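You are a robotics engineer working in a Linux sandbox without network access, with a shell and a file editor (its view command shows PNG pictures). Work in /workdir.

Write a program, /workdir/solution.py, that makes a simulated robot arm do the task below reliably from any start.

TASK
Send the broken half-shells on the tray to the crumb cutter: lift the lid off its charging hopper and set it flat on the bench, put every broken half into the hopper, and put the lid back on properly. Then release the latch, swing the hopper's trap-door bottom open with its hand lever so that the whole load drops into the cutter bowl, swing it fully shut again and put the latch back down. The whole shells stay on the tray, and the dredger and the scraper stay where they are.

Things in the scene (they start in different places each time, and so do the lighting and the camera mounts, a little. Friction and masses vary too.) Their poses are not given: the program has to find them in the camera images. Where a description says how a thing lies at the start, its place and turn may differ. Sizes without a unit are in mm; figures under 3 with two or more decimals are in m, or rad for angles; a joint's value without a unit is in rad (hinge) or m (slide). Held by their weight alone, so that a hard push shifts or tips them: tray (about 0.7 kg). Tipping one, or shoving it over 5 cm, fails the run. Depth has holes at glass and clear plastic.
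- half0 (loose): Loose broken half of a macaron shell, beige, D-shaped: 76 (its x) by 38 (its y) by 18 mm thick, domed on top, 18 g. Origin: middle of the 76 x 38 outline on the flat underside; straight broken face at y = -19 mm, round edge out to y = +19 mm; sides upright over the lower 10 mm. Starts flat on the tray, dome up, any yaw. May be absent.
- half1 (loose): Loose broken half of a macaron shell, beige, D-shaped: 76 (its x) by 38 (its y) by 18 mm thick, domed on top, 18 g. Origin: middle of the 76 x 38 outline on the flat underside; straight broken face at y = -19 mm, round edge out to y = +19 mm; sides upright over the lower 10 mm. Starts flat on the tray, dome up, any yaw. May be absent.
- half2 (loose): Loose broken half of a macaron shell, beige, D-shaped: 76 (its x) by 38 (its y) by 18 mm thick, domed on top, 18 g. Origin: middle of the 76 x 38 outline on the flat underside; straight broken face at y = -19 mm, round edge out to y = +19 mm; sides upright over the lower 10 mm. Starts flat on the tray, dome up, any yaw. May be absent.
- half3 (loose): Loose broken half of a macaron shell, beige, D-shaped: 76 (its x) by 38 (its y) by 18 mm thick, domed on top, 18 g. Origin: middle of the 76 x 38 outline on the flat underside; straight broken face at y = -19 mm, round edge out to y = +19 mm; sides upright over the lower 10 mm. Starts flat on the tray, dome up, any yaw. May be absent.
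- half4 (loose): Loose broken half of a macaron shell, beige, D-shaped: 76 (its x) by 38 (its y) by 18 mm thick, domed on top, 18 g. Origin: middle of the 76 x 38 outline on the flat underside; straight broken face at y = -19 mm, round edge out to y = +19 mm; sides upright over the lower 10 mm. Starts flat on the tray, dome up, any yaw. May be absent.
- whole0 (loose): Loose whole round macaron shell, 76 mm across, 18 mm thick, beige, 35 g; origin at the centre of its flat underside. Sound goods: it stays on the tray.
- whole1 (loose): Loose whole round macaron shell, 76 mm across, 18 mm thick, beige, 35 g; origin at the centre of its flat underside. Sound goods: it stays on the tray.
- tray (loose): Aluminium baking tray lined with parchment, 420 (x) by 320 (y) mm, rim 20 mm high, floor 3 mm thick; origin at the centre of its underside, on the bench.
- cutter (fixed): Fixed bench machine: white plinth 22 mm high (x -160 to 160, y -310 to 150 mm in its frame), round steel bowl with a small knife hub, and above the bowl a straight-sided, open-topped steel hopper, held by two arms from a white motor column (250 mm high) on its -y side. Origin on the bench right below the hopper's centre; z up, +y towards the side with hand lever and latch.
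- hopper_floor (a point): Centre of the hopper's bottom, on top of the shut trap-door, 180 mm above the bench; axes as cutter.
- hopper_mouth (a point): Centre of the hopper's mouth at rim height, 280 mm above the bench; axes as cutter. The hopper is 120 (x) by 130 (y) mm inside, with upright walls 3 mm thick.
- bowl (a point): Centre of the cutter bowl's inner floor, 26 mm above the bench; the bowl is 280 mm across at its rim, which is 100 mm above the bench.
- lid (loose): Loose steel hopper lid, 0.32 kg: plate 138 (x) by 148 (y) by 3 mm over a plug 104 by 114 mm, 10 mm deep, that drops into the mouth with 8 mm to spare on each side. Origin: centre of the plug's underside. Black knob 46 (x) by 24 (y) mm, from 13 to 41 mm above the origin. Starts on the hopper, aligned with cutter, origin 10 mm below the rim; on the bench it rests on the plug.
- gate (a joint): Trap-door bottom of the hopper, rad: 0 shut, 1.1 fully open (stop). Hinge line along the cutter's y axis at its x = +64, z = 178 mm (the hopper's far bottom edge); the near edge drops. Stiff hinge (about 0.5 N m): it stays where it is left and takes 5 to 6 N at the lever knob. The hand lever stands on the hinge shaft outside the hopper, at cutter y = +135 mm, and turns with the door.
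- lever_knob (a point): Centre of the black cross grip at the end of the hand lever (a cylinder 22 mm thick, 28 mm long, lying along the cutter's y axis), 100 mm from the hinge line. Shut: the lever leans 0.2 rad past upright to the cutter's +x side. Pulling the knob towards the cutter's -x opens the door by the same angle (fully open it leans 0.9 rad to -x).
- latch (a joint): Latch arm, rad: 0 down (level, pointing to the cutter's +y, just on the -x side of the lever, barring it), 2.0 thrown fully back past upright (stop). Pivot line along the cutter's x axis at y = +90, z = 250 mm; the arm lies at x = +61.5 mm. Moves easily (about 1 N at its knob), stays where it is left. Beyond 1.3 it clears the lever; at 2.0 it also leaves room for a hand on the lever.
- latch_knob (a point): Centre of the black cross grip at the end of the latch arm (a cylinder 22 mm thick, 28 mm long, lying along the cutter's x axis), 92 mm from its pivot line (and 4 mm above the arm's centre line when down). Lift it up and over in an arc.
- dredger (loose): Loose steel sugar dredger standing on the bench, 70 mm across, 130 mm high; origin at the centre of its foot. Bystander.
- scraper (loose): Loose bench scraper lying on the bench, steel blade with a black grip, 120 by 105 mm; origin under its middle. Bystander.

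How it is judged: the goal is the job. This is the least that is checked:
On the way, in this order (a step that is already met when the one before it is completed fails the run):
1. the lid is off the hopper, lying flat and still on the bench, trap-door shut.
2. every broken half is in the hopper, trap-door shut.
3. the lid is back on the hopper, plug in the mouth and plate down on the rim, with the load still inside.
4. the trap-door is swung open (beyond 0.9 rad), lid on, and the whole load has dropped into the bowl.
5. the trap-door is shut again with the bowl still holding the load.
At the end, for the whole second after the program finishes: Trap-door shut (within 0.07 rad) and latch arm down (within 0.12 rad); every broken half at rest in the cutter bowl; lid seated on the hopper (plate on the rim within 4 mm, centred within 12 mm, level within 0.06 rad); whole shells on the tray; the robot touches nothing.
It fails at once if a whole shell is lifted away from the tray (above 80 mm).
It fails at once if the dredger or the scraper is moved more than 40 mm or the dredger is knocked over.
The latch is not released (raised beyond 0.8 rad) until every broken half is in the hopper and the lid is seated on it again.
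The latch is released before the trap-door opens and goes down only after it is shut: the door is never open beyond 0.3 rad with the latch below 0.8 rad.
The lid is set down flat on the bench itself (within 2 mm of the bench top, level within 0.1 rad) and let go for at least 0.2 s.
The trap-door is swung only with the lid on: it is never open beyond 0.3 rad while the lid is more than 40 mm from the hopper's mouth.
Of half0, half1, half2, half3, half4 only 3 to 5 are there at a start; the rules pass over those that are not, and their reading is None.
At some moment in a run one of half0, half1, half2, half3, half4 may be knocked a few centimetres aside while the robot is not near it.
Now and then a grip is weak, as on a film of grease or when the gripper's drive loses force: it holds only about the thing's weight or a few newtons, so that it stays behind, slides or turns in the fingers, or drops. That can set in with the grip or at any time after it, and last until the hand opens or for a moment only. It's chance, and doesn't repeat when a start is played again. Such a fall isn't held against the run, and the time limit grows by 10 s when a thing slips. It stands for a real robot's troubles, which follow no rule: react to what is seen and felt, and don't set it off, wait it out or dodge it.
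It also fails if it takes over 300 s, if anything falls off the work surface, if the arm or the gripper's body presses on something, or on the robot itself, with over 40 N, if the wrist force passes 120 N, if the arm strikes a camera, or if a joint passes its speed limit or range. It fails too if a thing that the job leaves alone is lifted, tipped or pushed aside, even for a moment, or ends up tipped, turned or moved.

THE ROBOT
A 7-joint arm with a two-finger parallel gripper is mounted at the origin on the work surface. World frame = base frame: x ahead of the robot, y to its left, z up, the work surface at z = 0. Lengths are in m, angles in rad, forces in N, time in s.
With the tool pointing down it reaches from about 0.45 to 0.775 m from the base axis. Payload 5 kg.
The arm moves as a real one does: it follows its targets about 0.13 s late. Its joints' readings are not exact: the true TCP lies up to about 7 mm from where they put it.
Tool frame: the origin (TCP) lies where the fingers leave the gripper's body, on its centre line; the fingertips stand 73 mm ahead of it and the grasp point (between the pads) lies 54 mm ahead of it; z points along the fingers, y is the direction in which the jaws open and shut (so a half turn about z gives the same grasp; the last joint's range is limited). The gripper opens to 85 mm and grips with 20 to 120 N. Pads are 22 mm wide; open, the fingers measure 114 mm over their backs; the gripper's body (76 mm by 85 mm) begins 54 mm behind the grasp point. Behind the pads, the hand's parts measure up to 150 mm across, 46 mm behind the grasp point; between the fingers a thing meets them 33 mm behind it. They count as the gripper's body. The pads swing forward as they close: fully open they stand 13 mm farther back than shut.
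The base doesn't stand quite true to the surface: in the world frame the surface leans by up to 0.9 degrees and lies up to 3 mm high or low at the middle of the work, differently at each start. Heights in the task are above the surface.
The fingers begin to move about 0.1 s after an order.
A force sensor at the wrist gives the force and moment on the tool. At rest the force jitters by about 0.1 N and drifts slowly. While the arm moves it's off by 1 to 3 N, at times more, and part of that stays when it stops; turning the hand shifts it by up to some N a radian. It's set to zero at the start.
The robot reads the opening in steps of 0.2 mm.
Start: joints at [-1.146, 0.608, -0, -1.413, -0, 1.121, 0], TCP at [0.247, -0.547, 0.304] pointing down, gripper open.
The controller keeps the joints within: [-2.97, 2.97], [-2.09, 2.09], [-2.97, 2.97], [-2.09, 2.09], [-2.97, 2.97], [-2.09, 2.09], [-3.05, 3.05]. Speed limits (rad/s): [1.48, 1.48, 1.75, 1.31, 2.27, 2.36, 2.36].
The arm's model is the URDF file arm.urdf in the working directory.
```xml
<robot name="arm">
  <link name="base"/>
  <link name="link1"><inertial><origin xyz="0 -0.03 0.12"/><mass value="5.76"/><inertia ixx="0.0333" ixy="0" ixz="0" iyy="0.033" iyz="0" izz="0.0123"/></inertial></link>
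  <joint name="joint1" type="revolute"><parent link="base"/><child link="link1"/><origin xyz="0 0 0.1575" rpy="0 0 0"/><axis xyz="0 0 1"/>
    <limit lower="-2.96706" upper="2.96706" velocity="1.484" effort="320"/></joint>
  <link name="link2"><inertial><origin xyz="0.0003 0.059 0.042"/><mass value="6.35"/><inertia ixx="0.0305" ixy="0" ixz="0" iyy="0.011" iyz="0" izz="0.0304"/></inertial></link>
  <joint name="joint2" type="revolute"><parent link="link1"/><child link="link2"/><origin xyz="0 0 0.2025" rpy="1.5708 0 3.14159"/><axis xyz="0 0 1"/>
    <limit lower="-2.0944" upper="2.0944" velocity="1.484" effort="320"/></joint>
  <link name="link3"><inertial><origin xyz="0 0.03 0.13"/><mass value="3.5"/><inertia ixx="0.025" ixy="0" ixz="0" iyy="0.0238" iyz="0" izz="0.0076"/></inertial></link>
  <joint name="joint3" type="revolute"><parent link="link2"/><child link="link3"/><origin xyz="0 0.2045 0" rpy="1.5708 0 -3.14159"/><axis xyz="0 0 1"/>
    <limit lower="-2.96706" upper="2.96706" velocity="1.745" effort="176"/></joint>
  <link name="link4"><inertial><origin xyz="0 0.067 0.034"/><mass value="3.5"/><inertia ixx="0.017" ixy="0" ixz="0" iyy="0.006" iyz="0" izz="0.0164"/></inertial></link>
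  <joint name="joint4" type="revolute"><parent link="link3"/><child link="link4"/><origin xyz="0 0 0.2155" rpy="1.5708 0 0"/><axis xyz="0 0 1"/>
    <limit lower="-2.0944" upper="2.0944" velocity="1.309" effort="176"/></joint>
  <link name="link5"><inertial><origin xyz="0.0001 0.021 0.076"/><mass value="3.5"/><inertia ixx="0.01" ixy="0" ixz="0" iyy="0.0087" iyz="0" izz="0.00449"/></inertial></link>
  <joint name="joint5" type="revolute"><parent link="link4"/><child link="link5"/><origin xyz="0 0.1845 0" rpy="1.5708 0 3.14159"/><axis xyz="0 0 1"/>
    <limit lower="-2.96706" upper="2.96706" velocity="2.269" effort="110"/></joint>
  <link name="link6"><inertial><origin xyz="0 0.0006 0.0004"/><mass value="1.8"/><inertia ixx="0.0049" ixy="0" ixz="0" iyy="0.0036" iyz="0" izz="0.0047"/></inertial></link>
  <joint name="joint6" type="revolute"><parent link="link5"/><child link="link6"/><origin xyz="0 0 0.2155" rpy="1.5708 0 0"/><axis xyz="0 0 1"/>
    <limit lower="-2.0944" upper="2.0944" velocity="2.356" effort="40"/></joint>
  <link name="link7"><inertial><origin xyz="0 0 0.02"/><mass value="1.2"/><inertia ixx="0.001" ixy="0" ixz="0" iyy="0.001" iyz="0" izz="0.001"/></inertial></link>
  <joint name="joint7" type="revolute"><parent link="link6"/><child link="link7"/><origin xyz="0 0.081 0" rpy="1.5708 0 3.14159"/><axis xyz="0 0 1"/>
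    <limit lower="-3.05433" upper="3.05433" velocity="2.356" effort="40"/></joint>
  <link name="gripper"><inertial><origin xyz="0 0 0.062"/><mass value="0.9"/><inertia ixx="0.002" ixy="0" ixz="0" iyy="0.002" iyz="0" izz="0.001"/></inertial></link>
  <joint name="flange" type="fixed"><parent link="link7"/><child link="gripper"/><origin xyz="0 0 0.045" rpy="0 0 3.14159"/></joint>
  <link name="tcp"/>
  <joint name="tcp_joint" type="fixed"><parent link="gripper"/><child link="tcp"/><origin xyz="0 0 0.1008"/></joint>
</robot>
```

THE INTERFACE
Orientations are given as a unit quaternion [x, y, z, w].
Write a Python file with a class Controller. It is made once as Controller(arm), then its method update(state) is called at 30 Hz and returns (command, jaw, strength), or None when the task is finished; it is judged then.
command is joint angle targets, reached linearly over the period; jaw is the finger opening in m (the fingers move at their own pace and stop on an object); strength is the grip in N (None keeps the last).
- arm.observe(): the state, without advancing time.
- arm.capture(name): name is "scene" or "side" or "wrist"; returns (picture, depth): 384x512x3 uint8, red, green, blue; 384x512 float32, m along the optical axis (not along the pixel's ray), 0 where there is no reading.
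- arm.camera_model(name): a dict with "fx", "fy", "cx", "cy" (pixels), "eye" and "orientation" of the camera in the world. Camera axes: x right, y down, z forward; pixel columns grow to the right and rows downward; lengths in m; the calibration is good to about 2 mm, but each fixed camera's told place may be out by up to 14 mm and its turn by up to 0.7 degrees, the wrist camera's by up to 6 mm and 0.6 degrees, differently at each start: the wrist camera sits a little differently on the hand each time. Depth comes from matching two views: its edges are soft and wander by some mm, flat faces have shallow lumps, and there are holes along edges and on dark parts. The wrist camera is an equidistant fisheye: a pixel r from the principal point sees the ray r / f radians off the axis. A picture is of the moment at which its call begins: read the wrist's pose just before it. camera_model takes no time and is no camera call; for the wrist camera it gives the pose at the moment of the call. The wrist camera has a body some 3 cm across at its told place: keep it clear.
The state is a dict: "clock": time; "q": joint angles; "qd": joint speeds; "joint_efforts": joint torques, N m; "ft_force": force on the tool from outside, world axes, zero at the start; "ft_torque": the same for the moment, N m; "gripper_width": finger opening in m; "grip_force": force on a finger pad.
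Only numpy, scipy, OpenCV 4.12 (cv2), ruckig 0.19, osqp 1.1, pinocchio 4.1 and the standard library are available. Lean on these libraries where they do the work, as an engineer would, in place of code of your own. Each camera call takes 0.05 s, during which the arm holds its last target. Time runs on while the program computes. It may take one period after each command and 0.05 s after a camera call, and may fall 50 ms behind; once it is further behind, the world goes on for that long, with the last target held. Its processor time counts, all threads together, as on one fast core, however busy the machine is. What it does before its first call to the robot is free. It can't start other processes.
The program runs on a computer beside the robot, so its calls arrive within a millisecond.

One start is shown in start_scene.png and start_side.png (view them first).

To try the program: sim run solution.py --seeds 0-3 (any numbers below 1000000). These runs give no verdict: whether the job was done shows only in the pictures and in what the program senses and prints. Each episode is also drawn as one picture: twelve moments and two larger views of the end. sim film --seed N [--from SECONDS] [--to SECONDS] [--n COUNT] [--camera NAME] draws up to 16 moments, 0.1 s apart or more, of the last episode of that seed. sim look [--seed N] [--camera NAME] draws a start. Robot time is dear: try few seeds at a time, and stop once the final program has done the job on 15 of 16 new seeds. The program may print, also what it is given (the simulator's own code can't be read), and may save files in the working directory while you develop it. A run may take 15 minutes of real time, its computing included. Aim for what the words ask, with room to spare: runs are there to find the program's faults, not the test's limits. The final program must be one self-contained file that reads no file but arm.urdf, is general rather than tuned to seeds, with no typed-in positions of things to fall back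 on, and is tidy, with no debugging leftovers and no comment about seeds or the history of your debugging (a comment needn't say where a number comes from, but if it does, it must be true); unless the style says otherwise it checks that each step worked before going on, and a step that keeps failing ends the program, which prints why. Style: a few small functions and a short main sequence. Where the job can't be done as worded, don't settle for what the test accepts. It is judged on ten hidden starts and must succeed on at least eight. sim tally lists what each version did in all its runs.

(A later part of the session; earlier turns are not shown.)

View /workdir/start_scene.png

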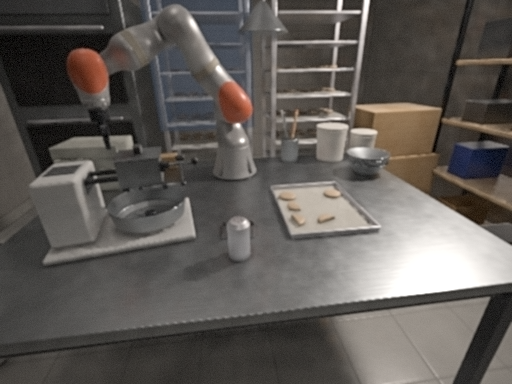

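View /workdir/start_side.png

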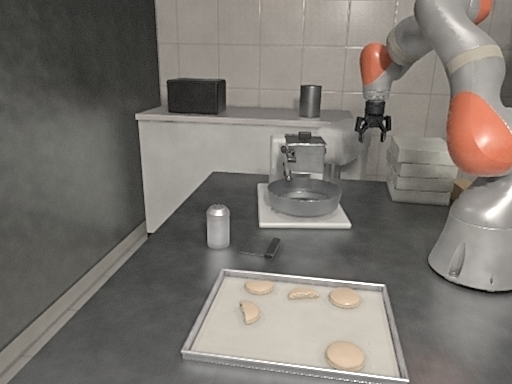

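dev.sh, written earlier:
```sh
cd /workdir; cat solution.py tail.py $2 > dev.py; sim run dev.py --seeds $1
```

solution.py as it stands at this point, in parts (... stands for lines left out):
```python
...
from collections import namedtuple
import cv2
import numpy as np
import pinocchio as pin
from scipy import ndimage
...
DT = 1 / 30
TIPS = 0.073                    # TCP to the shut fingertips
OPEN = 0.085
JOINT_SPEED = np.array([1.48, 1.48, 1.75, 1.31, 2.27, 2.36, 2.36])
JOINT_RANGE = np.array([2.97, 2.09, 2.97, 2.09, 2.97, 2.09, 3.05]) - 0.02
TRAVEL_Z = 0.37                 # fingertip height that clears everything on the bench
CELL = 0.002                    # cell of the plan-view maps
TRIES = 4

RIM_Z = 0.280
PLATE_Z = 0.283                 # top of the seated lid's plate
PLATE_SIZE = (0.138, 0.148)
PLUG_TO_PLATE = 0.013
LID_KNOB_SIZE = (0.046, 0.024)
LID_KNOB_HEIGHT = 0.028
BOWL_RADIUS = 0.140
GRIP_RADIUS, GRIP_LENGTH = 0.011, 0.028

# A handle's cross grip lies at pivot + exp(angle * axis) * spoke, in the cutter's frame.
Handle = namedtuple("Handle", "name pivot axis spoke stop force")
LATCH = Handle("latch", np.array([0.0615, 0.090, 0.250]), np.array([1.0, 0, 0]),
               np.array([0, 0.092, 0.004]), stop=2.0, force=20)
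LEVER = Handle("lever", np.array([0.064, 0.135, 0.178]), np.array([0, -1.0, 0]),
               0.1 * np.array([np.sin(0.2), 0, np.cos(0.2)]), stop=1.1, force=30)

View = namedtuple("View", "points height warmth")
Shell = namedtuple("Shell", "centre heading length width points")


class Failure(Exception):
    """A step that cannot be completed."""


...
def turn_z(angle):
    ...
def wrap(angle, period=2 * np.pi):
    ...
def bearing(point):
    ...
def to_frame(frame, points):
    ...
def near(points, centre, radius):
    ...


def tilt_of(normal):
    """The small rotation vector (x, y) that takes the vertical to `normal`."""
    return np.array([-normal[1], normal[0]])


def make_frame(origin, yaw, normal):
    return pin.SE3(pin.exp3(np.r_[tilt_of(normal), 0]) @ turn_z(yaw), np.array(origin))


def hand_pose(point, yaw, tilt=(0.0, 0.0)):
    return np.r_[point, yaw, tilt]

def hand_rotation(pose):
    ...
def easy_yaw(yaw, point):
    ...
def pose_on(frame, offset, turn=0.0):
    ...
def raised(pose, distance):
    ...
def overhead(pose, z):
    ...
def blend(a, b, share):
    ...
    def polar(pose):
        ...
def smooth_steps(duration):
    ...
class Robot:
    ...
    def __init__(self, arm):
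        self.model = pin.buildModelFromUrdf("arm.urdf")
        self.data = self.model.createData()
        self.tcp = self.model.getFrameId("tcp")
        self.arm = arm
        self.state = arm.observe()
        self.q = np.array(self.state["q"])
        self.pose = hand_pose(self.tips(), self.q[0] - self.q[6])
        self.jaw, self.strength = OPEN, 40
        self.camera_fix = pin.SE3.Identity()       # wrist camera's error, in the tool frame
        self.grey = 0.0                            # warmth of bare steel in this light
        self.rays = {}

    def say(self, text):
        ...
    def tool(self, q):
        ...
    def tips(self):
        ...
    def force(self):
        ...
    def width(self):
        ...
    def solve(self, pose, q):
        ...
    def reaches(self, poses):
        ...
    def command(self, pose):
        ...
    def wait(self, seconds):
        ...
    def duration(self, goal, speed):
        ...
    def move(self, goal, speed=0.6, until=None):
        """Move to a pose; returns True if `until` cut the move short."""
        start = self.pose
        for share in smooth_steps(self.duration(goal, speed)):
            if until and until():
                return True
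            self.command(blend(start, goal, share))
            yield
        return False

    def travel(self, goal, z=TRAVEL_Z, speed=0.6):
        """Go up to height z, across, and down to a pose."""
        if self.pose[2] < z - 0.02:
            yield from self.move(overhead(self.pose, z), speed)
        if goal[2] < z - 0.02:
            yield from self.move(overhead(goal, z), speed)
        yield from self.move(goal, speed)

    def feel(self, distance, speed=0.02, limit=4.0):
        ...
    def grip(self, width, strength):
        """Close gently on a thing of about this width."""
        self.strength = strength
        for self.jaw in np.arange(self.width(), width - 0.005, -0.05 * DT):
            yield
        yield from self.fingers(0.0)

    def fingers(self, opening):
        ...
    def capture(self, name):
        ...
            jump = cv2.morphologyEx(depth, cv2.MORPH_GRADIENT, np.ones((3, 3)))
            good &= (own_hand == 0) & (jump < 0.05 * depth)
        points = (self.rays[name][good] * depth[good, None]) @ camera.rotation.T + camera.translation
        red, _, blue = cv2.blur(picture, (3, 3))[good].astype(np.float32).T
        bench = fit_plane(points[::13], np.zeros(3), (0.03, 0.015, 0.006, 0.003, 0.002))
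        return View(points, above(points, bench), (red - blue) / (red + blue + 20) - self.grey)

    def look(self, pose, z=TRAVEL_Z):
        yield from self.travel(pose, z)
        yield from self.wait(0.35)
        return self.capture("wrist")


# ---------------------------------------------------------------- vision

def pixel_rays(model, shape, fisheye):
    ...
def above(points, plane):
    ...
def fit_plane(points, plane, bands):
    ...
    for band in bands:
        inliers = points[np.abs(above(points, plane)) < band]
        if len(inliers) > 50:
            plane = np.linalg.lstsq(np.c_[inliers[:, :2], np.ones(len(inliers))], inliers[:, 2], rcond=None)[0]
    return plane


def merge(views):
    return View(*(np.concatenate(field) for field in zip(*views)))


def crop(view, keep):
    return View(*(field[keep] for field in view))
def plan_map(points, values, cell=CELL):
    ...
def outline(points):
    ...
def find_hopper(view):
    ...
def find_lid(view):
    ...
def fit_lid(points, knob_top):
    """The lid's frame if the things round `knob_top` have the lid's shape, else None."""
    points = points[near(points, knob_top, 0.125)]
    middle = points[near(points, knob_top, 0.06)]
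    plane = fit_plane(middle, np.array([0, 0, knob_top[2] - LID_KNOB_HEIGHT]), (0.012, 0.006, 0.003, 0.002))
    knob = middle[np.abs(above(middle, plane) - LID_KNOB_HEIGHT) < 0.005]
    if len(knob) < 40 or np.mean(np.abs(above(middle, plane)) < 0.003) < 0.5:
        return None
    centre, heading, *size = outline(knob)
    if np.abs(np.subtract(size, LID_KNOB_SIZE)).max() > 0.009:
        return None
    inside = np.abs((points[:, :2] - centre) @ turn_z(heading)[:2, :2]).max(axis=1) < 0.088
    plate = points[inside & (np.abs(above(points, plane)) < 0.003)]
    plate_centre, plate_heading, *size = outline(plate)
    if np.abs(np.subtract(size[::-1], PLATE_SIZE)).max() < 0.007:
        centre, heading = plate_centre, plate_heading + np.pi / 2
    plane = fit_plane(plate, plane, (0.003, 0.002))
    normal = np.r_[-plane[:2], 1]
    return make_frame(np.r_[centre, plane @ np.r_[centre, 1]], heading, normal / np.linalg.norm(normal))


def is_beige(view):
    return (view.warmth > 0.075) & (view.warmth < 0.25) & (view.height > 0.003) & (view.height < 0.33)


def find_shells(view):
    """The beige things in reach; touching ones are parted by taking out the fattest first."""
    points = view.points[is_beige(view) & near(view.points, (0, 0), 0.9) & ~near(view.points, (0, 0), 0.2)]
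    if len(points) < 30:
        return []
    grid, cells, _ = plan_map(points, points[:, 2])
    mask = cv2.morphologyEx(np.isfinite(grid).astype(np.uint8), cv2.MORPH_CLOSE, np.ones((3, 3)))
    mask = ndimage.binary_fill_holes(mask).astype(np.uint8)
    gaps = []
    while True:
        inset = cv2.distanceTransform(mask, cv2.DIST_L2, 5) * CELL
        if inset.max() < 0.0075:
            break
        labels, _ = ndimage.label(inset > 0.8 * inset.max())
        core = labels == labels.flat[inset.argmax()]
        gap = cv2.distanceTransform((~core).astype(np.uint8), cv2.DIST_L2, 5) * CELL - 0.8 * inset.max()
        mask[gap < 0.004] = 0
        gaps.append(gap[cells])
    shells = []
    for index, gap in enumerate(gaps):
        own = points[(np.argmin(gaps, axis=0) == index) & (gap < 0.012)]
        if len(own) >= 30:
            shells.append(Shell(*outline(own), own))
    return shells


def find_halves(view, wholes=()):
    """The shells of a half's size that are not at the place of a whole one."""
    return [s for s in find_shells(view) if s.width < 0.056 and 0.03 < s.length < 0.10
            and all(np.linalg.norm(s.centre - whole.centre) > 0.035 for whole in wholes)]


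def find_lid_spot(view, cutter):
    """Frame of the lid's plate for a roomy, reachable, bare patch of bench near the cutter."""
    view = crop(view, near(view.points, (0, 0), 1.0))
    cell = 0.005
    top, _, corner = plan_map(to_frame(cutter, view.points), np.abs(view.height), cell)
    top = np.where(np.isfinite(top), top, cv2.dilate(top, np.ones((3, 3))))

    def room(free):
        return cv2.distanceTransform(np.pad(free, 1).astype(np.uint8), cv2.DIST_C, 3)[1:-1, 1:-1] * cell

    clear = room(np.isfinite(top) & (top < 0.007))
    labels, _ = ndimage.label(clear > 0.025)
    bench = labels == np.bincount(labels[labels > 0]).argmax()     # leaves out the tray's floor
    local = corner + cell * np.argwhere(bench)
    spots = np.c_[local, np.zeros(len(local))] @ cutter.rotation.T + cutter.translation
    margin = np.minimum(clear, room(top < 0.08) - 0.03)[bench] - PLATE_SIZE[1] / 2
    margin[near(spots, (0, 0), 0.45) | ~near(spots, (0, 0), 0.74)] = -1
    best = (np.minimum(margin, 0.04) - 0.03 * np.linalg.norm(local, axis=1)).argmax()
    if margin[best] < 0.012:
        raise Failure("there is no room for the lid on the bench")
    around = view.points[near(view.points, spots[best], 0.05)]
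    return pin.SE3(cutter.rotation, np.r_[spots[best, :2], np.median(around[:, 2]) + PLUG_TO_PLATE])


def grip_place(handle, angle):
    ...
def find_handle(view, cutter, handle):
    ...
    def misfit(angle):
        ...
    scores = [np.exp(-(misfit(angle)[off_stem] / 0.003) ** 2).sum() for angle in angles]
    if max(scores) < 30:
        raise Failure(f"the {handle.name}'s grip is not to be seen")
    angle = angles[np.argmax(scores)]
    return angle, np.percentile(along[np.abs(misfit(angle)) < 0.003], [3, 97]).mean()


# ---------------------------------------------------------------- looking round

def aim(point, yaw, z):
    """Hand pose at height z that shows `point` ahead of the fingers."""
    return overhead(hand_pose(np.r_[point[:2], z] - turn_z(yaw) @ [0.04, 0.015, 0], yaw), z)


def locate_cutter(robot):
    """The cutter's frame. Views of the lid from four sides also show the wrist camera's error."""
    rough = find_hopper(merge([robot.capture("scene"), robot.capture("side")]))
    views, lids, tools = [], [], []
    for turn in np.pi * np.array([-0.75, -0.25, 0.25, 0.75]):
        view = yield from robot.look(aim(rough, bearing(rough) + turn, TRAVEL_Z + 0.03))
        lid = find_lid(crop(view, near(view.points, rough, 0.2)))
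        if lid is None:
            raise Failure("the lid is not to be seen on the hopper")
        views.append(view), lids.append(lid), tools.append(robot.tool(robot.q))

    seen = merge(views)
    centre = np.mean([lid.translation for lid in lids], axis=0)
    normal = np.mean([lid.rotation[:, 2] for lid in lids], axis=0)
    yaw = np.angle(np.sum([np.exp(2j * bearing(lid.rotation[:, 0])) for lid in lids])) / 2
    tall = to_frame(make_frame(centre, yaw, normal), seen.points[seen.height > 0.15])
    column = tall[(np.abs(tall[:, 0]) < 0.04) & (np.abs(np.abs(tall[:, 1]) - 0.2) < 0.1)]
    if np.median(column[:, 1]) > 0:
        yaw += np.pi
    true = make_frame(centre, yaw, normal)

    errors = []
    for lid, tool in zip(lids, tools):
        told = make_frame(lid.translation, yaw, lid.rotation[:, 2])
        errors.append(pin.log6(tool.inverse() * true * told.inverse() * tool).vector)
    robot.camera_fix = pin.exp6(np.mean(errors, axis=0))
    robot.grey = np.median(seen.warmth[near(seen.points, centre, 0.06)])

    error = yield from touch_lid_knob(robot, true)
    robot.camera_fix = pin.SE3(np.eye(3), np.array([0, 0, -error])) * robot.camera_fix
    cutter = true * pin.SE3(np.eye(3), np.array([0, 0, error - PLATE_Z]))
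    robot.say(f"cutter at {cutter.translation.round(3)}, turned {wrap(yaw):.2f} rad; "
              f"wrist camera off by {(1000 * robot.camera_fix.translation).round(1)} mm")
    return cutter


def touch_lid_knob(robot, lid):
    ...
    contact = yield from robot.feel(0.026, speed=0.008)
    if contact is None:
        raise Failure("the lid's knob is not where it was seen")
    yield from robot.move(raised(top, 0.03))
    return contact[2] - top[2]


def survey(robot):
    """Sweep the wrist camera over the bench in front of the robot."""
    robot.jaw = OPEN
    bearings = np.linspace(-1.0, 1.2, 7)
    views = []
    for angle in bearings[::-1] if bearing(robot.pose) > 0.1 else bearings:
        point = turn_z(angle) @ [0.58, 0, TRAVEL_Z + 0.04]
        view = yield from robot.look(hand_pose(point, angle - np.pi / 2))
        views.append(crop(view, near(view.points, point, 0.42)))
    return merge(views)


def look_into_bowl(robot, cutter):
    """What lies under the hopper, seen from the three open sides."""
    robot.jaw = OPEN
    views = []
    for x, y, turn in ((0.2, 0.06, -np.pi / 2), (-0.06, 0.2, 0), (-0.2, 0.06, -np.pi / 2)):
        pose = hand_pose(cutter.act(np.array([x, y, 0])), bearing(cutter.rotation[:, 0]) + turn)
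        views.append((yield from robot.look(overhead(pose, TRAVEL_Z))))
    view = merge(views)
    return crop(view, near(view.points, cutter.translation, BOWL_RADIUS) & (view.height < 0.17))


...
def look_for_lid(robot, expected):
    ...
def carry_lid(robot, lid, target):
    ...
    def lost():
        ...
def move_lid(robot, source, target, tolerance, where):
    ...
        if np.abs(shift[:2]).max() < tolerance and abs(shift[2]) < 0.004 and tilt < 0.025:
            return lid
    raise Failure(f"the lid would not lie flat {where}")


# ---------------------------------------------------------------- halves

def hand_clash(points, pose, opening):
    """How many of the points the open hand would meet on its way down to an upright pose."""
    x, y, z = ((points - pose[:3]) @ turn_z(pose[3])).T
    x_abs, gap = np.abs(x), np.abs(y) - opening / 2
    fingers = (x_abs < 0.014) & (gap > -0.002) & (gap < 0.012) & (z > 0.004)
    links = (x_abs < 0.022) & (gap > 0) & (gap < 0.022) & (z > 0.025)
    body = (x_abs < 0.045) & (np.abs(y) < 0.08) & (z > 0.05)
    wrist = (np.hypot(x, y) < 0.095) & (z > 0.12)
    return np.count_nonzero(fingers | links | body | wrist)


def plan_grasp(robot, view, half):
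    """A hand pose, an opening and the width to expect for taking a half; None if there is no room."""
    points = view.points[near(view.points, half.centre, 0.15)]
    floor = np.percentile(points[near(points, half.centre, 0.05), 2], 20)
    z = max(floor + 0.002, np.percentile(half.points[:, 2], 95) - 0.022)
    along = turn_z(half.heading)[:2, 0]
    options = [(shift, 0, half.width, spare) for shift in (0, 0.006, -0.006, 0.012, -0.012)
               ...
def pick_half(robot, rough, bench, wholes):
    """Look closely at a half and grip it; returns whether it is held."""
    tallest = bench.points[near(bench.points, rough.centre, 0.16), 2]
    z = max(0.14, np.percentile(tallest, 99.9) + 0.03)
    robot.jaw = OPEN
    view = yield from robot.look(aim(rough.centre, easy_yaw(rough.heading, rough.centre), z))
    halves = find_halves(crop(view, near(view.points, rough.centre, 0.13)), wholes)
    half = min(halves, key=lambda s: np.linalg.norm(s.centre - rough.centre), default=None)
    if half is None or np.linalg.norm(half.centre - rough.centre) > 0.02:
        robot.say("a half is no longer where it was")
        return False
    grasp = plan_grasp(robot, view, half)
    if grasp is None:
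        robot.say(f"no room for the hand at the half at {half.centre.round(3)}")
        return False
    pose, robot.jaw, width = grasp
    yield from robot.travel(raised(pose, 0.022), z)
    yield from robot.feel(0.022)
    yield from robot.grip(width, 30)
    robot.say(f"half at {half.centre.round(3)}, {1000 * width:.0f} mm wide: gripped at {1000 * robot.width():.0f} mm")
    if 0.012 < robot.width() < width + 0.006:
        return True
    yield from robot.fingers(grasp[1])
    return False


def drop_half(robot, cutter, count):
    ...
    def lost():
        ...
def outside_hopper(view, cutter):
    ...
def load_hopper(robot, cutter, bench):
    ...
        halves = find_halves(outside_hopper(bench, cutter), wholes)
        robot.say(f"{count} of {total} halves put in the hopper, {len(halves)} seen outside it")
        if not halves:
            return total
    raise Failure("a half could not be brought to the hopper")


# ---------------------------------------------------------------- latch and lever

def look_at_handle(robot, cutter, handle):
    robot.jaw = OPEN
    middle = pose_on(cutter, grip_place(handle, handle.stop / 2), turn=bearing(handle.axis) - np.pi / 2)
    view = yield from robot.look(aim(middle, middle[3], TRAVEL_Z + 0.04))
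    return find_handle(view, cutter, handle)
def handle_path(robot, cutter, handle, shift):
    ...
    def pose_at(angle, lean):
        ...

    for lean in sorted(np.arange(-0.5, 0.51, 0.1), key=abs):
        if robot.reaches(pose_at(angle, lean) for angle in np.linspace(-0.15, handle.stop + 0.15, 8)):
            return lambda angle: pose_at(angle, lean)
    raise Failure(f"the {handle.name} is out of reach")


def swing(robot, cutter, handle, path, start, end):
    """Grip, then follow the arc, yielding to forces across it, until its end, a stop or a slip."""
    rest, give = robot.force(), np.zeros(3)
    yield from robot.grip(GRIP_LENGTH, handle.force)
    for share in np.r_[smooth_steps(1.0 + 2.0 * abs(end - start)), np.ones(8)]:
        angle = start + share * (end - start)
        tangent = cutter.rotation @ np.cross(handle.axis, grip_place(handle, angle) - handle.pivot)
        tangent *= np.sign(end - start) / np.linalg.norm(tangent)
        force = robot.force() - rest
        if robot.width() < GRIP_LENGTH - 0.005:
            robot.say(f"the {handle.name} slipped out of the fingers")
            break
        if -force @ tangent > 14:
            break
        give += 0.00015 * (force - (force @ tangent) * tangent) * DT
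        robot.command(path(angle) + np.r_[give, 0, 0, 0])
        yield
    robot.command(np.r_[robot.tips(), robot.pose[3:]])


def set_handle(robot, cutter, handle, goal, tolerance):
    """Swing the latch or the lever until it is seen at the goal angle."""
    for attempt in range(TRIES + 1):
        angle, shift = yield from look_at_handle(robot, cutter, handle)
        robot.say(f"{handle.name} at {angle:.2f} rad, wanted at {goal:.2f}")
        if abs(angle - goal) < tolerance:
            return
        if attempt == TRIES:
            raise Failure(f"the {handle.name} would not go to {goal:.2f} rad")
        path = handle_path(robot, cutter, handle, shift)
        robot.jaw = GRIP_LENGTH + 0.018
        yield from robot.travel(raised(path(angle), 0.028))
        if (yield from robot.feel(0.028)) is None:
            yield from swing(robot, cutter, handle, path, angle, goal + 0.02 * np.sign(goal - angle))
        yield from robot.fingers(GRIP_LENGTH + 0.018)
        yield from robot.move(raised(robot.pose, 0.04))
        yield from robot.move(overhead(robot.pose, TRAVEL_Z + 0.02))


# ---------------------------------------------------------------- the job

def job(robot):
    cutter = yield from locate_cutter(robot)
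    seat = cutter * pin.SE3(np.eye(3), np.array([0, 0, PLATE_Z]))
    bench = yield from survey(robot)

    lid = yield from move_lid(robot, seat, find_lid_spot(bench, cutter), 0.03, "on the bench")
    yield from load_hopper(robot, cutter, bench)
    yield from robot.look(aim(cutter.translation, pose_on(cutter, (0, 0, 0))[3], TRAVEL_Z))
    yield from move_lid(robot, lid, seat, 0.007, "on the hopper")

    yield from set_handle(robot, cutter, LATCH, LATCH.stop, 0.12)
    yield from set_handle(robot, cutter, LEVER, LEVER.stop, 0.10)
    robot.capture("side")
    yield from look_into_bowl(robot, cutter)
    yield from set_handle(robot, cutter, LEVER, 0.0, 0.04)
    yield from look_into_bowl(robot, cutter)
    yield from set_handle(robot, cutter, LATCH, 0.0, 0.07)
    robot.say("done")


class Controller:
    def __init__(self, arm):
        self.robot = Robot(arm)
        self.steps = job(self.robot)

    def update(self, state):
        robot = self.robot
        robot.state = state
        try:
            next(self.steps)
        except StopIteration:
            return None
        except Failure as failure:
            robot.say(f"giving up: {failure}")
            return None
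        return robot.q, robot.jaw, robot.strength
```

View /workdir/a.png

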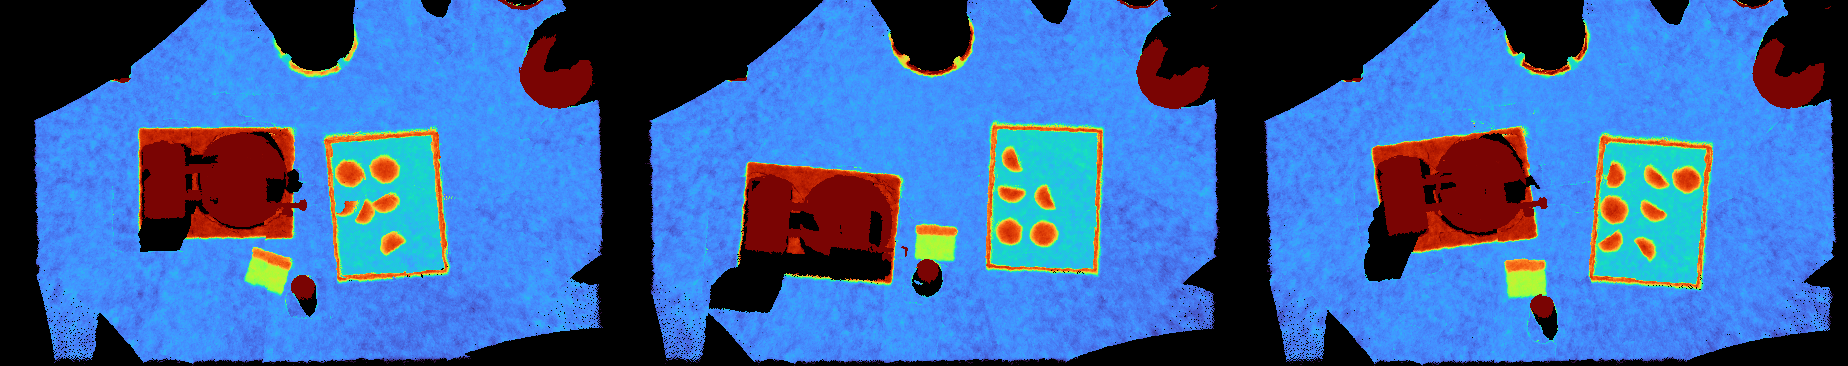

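```bash
cd /workdir; python3 - <<'E'
s=open('solution.py').read()
def rep(a,b):
    global s
    assert s.count(a)==1,(a,s.count(a)); s=s.replace(a,b)
def sec(a,b,new):
    global s
    i=s.index(a);j=s.index(b,i);s=s[:i]+new+s[j:]
rep('''BOWL_RADIUS = 0.140
''','''HOPPER_HALF_SIZE = (0.063, 0.068)
HOPPER_FLOOR_Z = 0.180
BOWL_FLOOR_Z = 0.026
HALF_VOLUME = 35e-6
''')
sec('# A handle\'s cross','View = ','''# A handle's cross grip lies at pivot + exp(angle * axis) * spoke, in the cutter's frame.
# `squeeze` is the grip on it, `push` the force along its arc that means it has met a stop.
Handle = namedtuple("Handle", "name pivot axis spoke stop squeeze push")
LATCH = Handle("latch", np.array([0.0615, 0.090, 0.250]), np.array([1.0, 0, 0]),
               np.array([0, 0.092, 0.004]), stop=2.0, squeeze=20, push=11)
LEVER = Handle("lever", np.array([0.064, 0.135, 0.178]), np.array([0, -1.0, 0]),
               0.1 * np.array([np.sin(0.2), 0, np.cos(0.2)]), stop=1.1, squeeze=30, push=17)

''')
rep('''def make_frame(origin, yaw, normal):
''','''def lifted(frame, distance):
    return frame * pin.SE3(np.eye(3), np.array([0, 0, distance]))


def make_frame(origin, yaw, normal):
''')
rep('''        self.rays = {}
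''','''        self.bench = None                          # the latest survey
        self.rays = {}
''')
rep('''                return True
            self.command(blend''','''                return True
            if np.linalg.norm(self.force()) > 60:
                raise Failure("the hand ran into something")
            self.command(blend''')
sec('    def travel(','    def feel(','''    def travel(self, goal, z=TRAVEL_Z):
        """Go up to height z, across, and down to a pose."""
        if self.pose[2] < z - 0.02:
            yield from self.move(overhead(self.pose, z))
        if goal[2] < z - 0.02:
            yield from self.move(overhead(goal, z))
        yield from self.move(goal)

''')
rep('''        for self.jaw in np.arange(self.width(), width - 0.005, -0.05 * DT):
            yield
''','''        for opening in np.arange(self.width(), width - 0.005, -0.05 * DT):
            self.jaw = opening
            yield
''')
rep('''    def look(self, pose, z=TRAVEL_Z):
        yield from''','''    def look(self, pose, z=TRAVEL_Z):
        """The wrist camera's view from a pose, with the fingers out of its way."""
        self.jaw = OPEN
        yield from''')
rep('''def merge(views):''','''def frame_on_plane(plane, centre, yaw):
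    normal = np.r_[-plane[:2], 1]
    return make_frame(np.r_[centre, plane @ np.r_[centre, 1]], yaw, normal / np.linalg.norm(normal))


def merge(views):''')
rep('''    plane = fit_plane(plate, plane, (0.003, 0.002))
    normal = np.r_[-plane[:2], 1]
    return make_frame(np.r_[centre, plane @ np.r_[centre, 1]], heading, normal / np.linalg.norm(normal))
''','''    return frame_on_plane(fit_plane(plate, plane, (0.003, 0.002)), centre, heading)
''')
rep('''def find_shells(view):
    """The beige things in reach; touching ones are parted by taking out the fattest first."""
    points = view.points[is_beige(view) & near(view.points, (0, 0), 0.9) & ~near(view.points, (0, 0), 0.2)]
''','''def find_shells(view, cutter):
    """The beige things outside the hopper; touching ones are parted by taking out the fattest first."""
    points = view.points[is_beige(view) & near(view.points, (0, 0), 0.9) & ~near(view.points, (0, 0), 0.2)]
    local = to_frame(cutter, points)
    points = points[(np.abs(local[:, :2]) - HOPPER_HALF_SIZE > 0.004).any(axis=1)
                    | (local[:, 2] < HOPPER_FLOOR_Z - 0.02) | (local[:, 2] > RIM_Z)]
''')
sec('def find_halves(','def find_lid_spot','''def best_sightings(shells):
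    """One sighting of each shell: the one that shows the most of it."""
    kept = []
    for shell in sorted(shells, key=lambda s: -s.length * s.width):
        if all(np.linalg.norm(shell.centre - other.centre) > max(0.028, other.width / 2) for other in kept):
            kept.append(shell)
    return kept


def is_whole(shell):
    return shell.width > 0.058


def is_half(shell):
    return not is_whole(shell) and 0.035 < shell.length < 0.11


''')
rep('''    around = view.points[near(view.points, spots[best], 0.05)]
    return pin.SE3(cutter.rotation, np.r_[spots[best, :2], np.median(around[:, 2]) + PLUG_TO_PLATE])
''','''    plane = fit_plane(view.points[near(view.points, spots[best], 0.09)], np.zeros(3), (0.04, 0.004))
    return lifted(frame_on_plane(plane, spots[best, :2], bearing(cutter.rotation[:, 0])), PLUG_TO_PLATE)
''')
rep('''# ---------------------------------------------------------------- looking round
''','''def hand_clash(points, pose, opening):
    """Whether the open hand would meet the points on its way down to a pose."""
    x, y, z = ((points - pose[:3]) @ hand_rotation(pose)).T
    gap = np.abs(y) - opening / 2
    fingers = (np.abs(x) < 0.014) & (gap > -0.002) & (gap < 0.012) & (z < -0.004)
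    links = (np.abs(x) < 0.022) & (gap > 0) & (gap < 0.022) & (z < -0.025)
    body = (np.abs(x) < 0.045) & (np.abs(y) < 0.08) & (z < -0.05)
    wrist = (np.hypot(x, y) < 0.095) & (z < -0.12)
    return np.count_nonzero(fingers | links | body | wrist) >= 10


# ---------------------------------------------------------------- looking round
''')
rep('''    robot.camera_fix = pin.SE3(np.eye(3), np.array([0, 0, -error])) * robot.camera_fix
    cutter = true * pin.SE3(np.eye(3), np.array([0, 0, error - PLATE_Z]))
''','''    robot.camera_fix = lifted(pin.SE3.Identity(), -error) * robot.camera_fix
    cutter = lifted(true, error - PLATE_Z)
''')
sec('def survey(robot):','# ---------------------------------------------------------------- latch and lever','''def survey(robot, cutter):
    """Sweep the wrist camera over the bench, renewing the robot's map; returns the shells seen."""
    bearings = np.linspace(-1.0, 1.2, 7)
    views, shells = [], []
    for angle in bearings[::-1] if bearing(robot.pose) > 0.1 else bearings:
        point = turn_z(angle) @ [0.58, 0, TRAVEL_Z + 0.04]
        view = yield from robot.look(hand_pose(point, angle - np.pi / 2))
        views.append(crop(view, near(view.points, point, 0.42)))
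        shells += find_shells(views[-1], cutter)
    robot.bench = merge(views)
    return best_sightings(shells)


def things_above(robot, place, z):
    """The map's points round a place that are higher than z."""
    points = robot.bench.points
    return points[(points[:, 2] > z) & near(points, place, 0.17)]


def look_closely(robot, point, yaw):
    """View of a point from as near above it as its surroundings allow."""
    z = point[2] + 0.12
    tall = things_above(robot, point, z - 0.03)
    if len(tall) >= 10:
        z = np.sort(tall[:, 2])[-10] + 0.03
    pose = aim(point, easy_yaw(yaw, point), z)
    nearby = np.linalg.norm(pose[:2] - robot.pose[:2]) < 0.09
    return (yield from robot.look(pose, z if nearby else TRAVEL_Z))


def measure_bowl(robot, cutter):
    """Roughly how many halves' worth of shell lies in the bowl, seen from two sides of the hopper."""
    views = []
    for x, y in ((0.02, 0.27), (-0.2, 0.06)):
        pose = hand_pose(cutter.act(np.array([x, y, 0])), bearing(cutter.rotation[:, 0]) - np.pi / 2)
        views.append((yield from robot.look(overhead(pose, TRAVEL_Z))))
    view = merge(views)
    load = crop(view, is_beige(view) & near(view.points, cutter.translation, 0.12) & (view.height < 0.1))
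    if len(load.points) == 0:
        return 0.0
    cell = 0.004
    depth, _, _ = plan_map(load.points, load.height - BOWL_FLOOR_Z, cell)
    return depth[depth > 0].sum() * cell ** 2 / HALF_VOLUME


# ---------------------------------------------------------------- lid

def look_for_lid(robot, cutter, lid):
    """The lid's frame, seen at or near the expected one, or else anywhere on the bench."""
    for _ in range(TRIES):
        seen = find_lid((yield from look_closely(robot, lid.translation, bearing(lid.rotation[:, 0]))))
        if seen is not None and np.linalg.norm(seen.translation - lid.translation) < 0.04:
            return seen
        if seen is None:
            yield from survey(robot, cutter)
            seen = find_lid(robot.bench)
        if seen is None:
            break
        lid = seen
    raise Failure("the lid is not to be seen lying knob up")


def carry_lid(robot, lid, target):
    """Take the lid by its knob and lower it at `target` until it rests; stops short if it slips out."""
    def lost():
        return robot.width() < LID_KNOB_SIZE[1] - 0.006

    opening, z = 0.06, PLATE_Z + 0.055
    grasp, place = pose_on(lid, (0, 0, 0.005)), pose_on(target, (0, 0, 0.005))
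    if hand_clash(things_above(robot, grasp, grasp[2] + 0.05), grasp, opening):
        raise Failure("there is no room for the hand at the lid")
    robot.jaw = opening
    yield from robot.travel(raised(grasp, 0.03), robot.pose[2])
    if (yield from robot.feel(0.03)) is None:
        yield from robot.grip(LID_KNOB_SIZE[1], 70)
        for pose in (overhead(grasp, z), overhead(place, z), raised(place, 0.022)):
            if (yield from robot.move(pose, 0.45, until=lost)):
                robot.say("the lid slipped out of the fingers")
                break
        else:
            if (yield from robot.feel(0.017, speed=0.012)) is None:
                yield from robot.feel(0.013, speed=0.006)
    yield from robot.fingers(opening)
    yield from robot.move(raised(robot.pose, 0.045))


def move_lid(robot, cutter, source, target, tolerance, where):
    """Move the lid until it is seen lying level at `target`; returns its frame there."""
    lid = yield from look_for_lid(robot, cutter, source)
    for _ in range(TRIES):
        yield from carry_lid(robot, lid, target)
        below_hand = np.r_[robot.pose[:2], min(robot.pose[2] - 0.05, PLATE_Z)]
        lid = yield from look_for_lid(robot, cutter, pin.SE3(target.rotation, below_hand))
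        error = target.inverse() * lid
        shift, tilt = error.translation, np.linalg.norm(error.rotation[:2, 2])
        robot.say(f"lid {where}: off by {(1000 * shift).round(1)} mm, tilted {tilt:.3f} rad")
        if np.abs(shift[:2]).max() < tolerance[0] and abs(shift[2]) < tolerance[1] and tilt < 0.03:
            return lid
    raise Failure(f"the lid would not lie flat {where}")


# ---------------------------------------------------------------- halves

def look_at_half(robot, cutter, half, wholes):
    """A close view and sighting of a half, following it if it has moved; None if there is none."""
    for _ in range(3):
        place = np.r_[half.centre, np.median(half.points[:, 2])]
        view = yield from look_closely(robot, place, half.heading)
        shells = best_sightings(wholes + find_shells(crop(view, near(view.points, place, 0.15)), cutter))
        half = min(filter(is_half, shells), key=lambda s: np.linalg.norm(s.centre - place[:2]), default=None)
        moved = np.inf if half is None else np.linalg.norm(half.centre - place[:2])
        if moved < 0.015:
            return view, half
        robot.say(f"the half seen at {place[:2].round(3)} is no longer there")
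        if moved > 0.09:
            break
    return None


def plan_grasp(robot, view, half):
    """A hand pose, an opening and the width to expect for taking a half; None if there is no room."""
    points = view.points[near(view.points, half.centre, 0.1)]
    floor = np.percentile(points[near(points, half.centre, 0.05), 2], 20)
    z = max(floor + 0.002, np.percentile(half.points[:, 2], 95) - 0.022)
    points = np.vstack([points[points[:, 2] > z], things_above(robot, half.centre, z + 0.05)])
    along = turn_z(half.heading)[:2, 0]
    outward = tilt_of(half.centre / np.linalg.norm(half.centre))
    across = [(shift, 0, half.width, spare)
              for shift in (0, 0.006, -0.006, 0.012, -0.012) for spare in (0.020, 0.013, 0.008)]
    for lean in (0, 0.1, 0.2):
        for shift, turn, width, spare in across + [(0, np.pi / 2, half.length, 0.010)]:
            centre, opening = half.centre + shift * along, min(width + spare, OPEN)
            pose = hand_pose(np.r_[centre, z], easy_yaw(half.heading + turn, centre), lean * outward)
            if robot.reaches([pose, raised(pose, 0.04)]) and not hand_clash(points, pose, opening):
                return pose, opening, width
    return None


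def pick_half(robot, view, half):
    """Grip a half; returns whether it is held."""
    grasp = plan_grasp(robot, view, half)
    if grasp is None:
        robot.say(f"no room for the hand at the half at {half.centre.round(3)}")
        return False
    pose, opening, width = grasp
    robot.jaw = opening
    yield from robot.travel(raised(pose, 0.022), robot.pose[2])
    yield from robot.feel(0.022)
    yield from robot.grip(width, 30)
    robot.say(f"half at {half.centre.round(3)}, {1000 * width:.0f} mm wide: gripped at {1000 * robot.width():.0f} mm")
    if 0.012 < robot.width() < width + 0.006:
        return True
    yield from robot.fingers(opening)
    yield from robot.move(raised(robot.pose, 0.04))
    return False


def drop_half(robot, cutter, count):
    """Carry the held half into the hopper's mouth, on alternate sides; returns whether it got there."""
    def lost():
        return robot.width() < 0.010

    z = RIM_Z + 0.06
    release = pose_on(cutter, (0.008 * (-1) ** (count // 2), 0.02 * (-1) ** count, RIM_Z - 0.01))
    for pose in (overhead(robot.pose, z), overhead(release, z), raised(release, 0.018)):
        if (yield from robot.move(pose, until=lost)):
            break
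    else:
        yield from robot.feel(0.018, speed=0.025)
    arrived = not lost()
    if not arrived:
        robot.say("the half slipped out of the fingers")
    yield from robot.fingers(min(robot.width() + 0.008, OPEN))
    yield from robot.move(overhead(robot.pose, TRAVEL_Z))
    return arrived


def load_hopper(robot, cutter, shells):
    """Move halves to the hopper until none is to be found outside it; returns how many went in."""
    count, all_arrived = 0, True
    for _ in range(TRIES + 1):
        wholes, halves = list(filter(is_whole, shells)), list(filter(is_half, shells))
        robot.say(f"{count} halves put in the hopper; {len(halves)} halves and {len(wholes)} whole shells outside it")
        found = False
        for half in halves:
            sighting = yield from look_at_half(robot, cutter, half, wholes)
            found = found or sighting is not None
            if sighting and (yield from pick_half(robot, *sighting)):
                arrived = yield from drop_half(robot, cutter, count)
                count, all_arrived = count + arrived, all_arrived and arrived
        if not found:
            break
        shells = yield from survey(robot, cutter)
    else:
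        raise Failure("a half could not be brought to the hopper")
    if not all_arrived and (yield from measure_bowl(robot, cutter)) > 0.5:
        raise Failure("a half has fallen into the bowl, where the hand cannot get it")
    if count == 0:
        raise Failure("no broken half was found")
    return count


''')
rep('''    robot.jaw = OPEN
    middle =''','''    middle =''')
sec('def swing(','class Controller','''def swing(robot, cutter, handle, path, start, end):
    """Grip, follow the arc while yielding to forces across it, and creep on until the stop is felt."""
    rest, give, sense = robot.force(), np.zeros(3), np.sign(end - start)
    yield from robot.grip(GRIP_LENGTH, handle.squeeze)
    short = end - 0.02 * sense
    sweep = start + (short - start) * smooth_steps(1.0 + 1.7 * abs(short - start))
    for angle in np.r_[sweep, short + sense * np.arange(0, 0.13, 0.06 * DT)]:
        tangent = cutter.rotation @ np.cross(handle.axis, grip_place(handle, angle) - handle.pivot)
        tangent *= sense / np.linalg.norm(tangent)
        force = robot.force() - rest
        if robot.width() < GRIP_LENGTH - 0.005:
            robot.say(f"the {handle.name} slipped out of the fingers")
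            break
        if -force @ tangent > handle.push * (1 if abs(angle - end) < 0.15 else 2):
            break
        give += 0.00015 * (force - (force @ tangent) * tangent) * DT
        robot.command(path(angle) + np.r_[give, 0, 0, 0])
        yield
    robot.command(np.r_[robot.tips(), robot.pose[3:]])


def set_handle(robot, cutter, handle, goal, tolerance):
    """Swing the latch or the lever until it is seen at the goal angle; returns the angle it began at."""
    first, shift = yield from look_at_handle(robot, cutter, handle)
    angle, opening = first, GRIP_LENGTH + 0.018
    for _ in range(TRIES):
        path = handle_path(robot, cutter, handle, shift)
        robot.jaw = opening
        yield from robot.travel(raised(path(angle), 0.028))
        if (yield from robot.feel(0.028)) is None:
            yield from swing(robot, cutter, handle, path, angle, goal)
        yield from robot.fingers(opening)
        yield from robot.move(raised(robot.pose, 0.04))
        angle, shift = yield from look_at_handle(robot, cutter, handle)
        robot.say(f"{handle.name} at {angle:.2f} rad, wanted at {goal:.2f}")
        if abs(angle - goal) < tolerance:
            return first
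    raise Failure(f"the {handle.name} would not go to {goal:.2f} rad")


def empty_hopper(robot, cutter, count):
    """Open and shut the trap-door, again if need be; returns whether the load is seen in the bowl."""
    for _ in range(2):
        shut = yield from set_handle(robot, cutter, LEVER, LEVER.stop, 0.10)
        yield from set_handle(robot, cutter, LEVER, shut, 0.035)
        amount = yield from measure_bowl(robot, cutter)
        robot.say(f"about {amount:.1f} halves' worth in the bowl, of {count}")
        if amount > 0.7 * count:
            return True
    return False


# ---------------------------------------------------------------- the job

def job(robot):
    cutter = yield from locate_cutter(robot)
    shells = yield from survey(robot, cutter)
    seat, spot = lifted(cutter, PLATE_Z), find_lid_spot(robot.bench, cutter)

    lid = yield from move_lid(robot, cutter, seat, spot, (0.03, 0.005), "on the bench")
    count = yield from load_hopper(robot, cutter, shells)
    yield from move_lid(robot, cutter, lid, seat, (0.007, 0.0025), "on the hopper")

    down = yield from set_handle(robot, cutter, LATCH, LATCH.stop, 0.12)
    emptied = yield from empty_hopper(robot, cutter, count)
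    yield from set_handle(robot, cutter, LATCH, down, 0.06)
    if not emptied:
        raise Failure("too little of the load is to be seen in the bowl")
    robot.say("done")


''')
open('solution.py','w').write(s)
E
cat >> tail.py <<'E'
E
time bash dev.sh 7-10
```

```text
seed 7: ran (176.93 s, 0.25 s of it while the program computed)
  peaks (forces smoothed over 0.04 s; joint_speed as a share of its limit): {'wrist_N': 26.7, 'joint_speed': 0.69}
  printed:
      15.3 s  cutter at [ 0.459 -0.382 -0.001], turned 0.17 rad; wrist camera off by [0.6 1.5 3.5] mm
      42.2 s  lid on the bench: off by [-0.3 -0.6 -0.1] mm, tilted 0.001 rad
      42.2 s  0 halves put in the hopper; 4 halves and 2 whole shells outside it
      51.0 s  half at [0.486 0.306], 40 mm wide: gripped at 37 mm
      63.1 s  half at [0.583 0.188], 40 mm wide: gripped at 37 mm
      74.9 s  half at [0.47  0.097], 38 mm wide: gripped at 37 mm
      84.0 s  the half seen at [0.683 0.189] is no longer there
      88.4 s  half at [0.634 0.162], 39 mm wide: gripped at 37 mm
     104.2 s  4 halves put in the hopper; 0 halves and 2 whole shells outside it
     122.0 s  lid on the hopper: off by [-0.   0.8  0.1] mm, tilted 0.001 rad
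     136.2 s  latch at 2.03 rad, wanted at 2.00
     148.1 s  lever at 1.09 rad, wanted at 1.10
     158.6 s  lever at -0.03 rad, wanted at -0.03
     162.8 s  about 4.3 halves' worth in the bowl, of 4
     175.6 s  latch at 0.01 rad, wanted at 0.01
     175.6 s  done
    tag 55863
seed 8: ran (162.74 s, 0.26 s of it while the program computed)
  peaks (forces smoothed over 0.04 s; joint_speed as a share of its limit): {'wrist_N': 21.23, 'joint_speed': 0.69}
  printed:
      15.9 s  cutter at [ 0.45  -0.346  0.005], turned -0.15 rad; wrist camera off by [1.6 1.7 3.8] mm
      42.2 s  lid on the bench: off by [-0.7 -0.6 -0.2] mm, tilted 0.001 rad
      42.2 s  0 halves put in the hopper; 3 halves and 2 whole shells outside it
      50.7 s  half at [0.657 0.173], 43 mm wide: gripped at 37 mm
      62.3 s  half at [0.456 0.16 ], 42 mm wide: gripped at 37 mm
      74.6 s  half at [0.559 0.241], 41 mm wide: gripped at 37 mm
      89.8 s  3 halves put in the hopper; 0 halves and 2 whole shells outside it
     107.7 s  lid on the hopper: off by [-0.   0.4  0.2] mm, tilted 0.001 rad
     121.5 s  latch at 2.00 rad, wanted at 2.00
     133.7 s  lever at 1.10 rad, wanted at 1.10
     144.4 s  lever at -0.01 rad, wanted at 0.00
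     148.4 s  about 3.0 halves' worth in the bowl, of 3
     161.4 s  latch at -0.01 rad, wanted at 0.00
     161.4 s  done
    tag 28549
seed 9: ran (196.12 s, 0.42 s of it while the program computed)
  peaks (forces smoothed over 0.04 s; joint_speed as a share of its limit): {'wrist_N': 27.72, 'joint_speed': 0.69}
  printed:
      15.4 s  cutter at [ 0.363 -0.399  0.008], turned 0.08 rad; wrist camera off by [ 1.1 -2.9  3.4] mm
      42.9 s  lid on the bench: off by [ 0.1  0.2 -0.8] mm, tilted 0.003 rad
      42.9 s  0 halves put in the hopper; 5 halves and 2 whole shells outside it
      47.8 s  the half seen at [0.429 0.368] is no longer there
      52.0 s  half at [0.387 0.405], 41 mm wide: gripped at 40 mm
      61.6 s  the half seen at [0.538 0.168] is no longer there
      65.1 s  no room for the hand at the half at [0.525 0.22 ]
      70.3 s  the half seen at [0.649 0.29 ] is no longer there
      75.5 s  the half seen at [0.438 0.163] is no longer there
      78.3 s  no room for the hand at the half at [0.461 0.213]
      81.9 s  the half seen at [0.644 0.182] is no longer there
      91.9 s  1 halves put in the hopper; 2 halves and 5 whole shells outside it
      95.7 s  the half seen at [0.624 0.217] is no longer there
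      96.7 s  the half seen at [0.665 0.292] is no longer there
     115.6 s  lid on the hopper: off by [ 0.4 -0.1  0.1] mm, tilted 0.000 rad
     129.4 s  latch at 2.00 rad, wanted at 2.00
     141.3 s  lever at 1.09 rad, wanted at 1.10
     151.8 s  lever at -0.03 rad, wanted at -0.03
     156.2 s  about 0.1 halves' worth in the bowl, of 1
     167.3 s  lever at 1.09 rad, wanted at 1.10
     177.8 s  lever at -0.03 rad, wanted at -0.03
     182.2 s  about 0.1 halves' worth in the bowl, of 1
     194.8 s  latch at 0.00 rad, wanted at -0.01
     194.8 s  giving up: too little of the load is to be seen in the bowl
    tag 77917
seed 10: ran (208.07 s, 0.23 s of it while the program computed)
  peaks (forces smoothed over 0.04 s; joint_speed as a share of its limit): {'wrist_N': 21.88, 'joint_speed': 0.69}
  printed:
      15.3 s  cutter at [ 0.532 -0.269  0.004], turned 0.05 rad; wrist camera off by [ 4.2  3.2 -0.7] mm
      41.2 s  lid on the bench: off by [-0.2 -0.6  0. ] mm, tilted 0.002 rad
      41.2 s  0 halves put in the hopper; 5 halves and 2 whole shells outside it
      49.6 s  half at [0.382 0.244], 42 mm wide: gripped at 37 mm
      62.0 s  half at [0.386 0.344], 43 mm wide: gripped at 37 mm
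      74.7 s  half at [0.595 0.33 ], 43 mm wide: gripped at 37 mm
      75.2 s  the half slipped out of the fingers
      83.4 s  half at [0.388 0.446], 42 mm wide: gripped at 37 mm
      96.3 s  half at [0.628 0.217], 42 mm wide: gripped at 37 mm
     112.1 s  4 halves put in the hopper; 1 halves and 2 whole shells outside it
     118.2 s  half at [0.599 0.334], 44 mm wide: gripped at 37 mm
     133.6 s  5 halves put in the hopper; 0 halves and 2 whole shells outside it
     153.4 s  lid on the hopper: off by [ 0.3 -0.1  0.1] mm, tilted 0.000 rad
     167.4 s  latch at 2.02 rad, wanted at 2.00
     179.4 s  lever at 1.11 rad, wanted at 1.10
     190.0 s  lever at -0.01 rad, wanted at -0.01
     193.9 s  about 6.0 halves' worth in the bowl, of 5
     206.7 s  latch at -0.01 rad, wanted at -0.01
     206.7 s  done
    tag 19693
seed 7 drawn, picture: /workdir/pics/film_18_7.png
seed 8 drawn, picture: /workdir/pics/film_18_8.png
seed 9 drawn, picture: /workdir/pics/film_18_9.png
seed 10 drawn, picture: /workdir/pics/film_18_10.png
4 run

real	6m39.573s
user	0m0.042s
sys	0m0.004s
```

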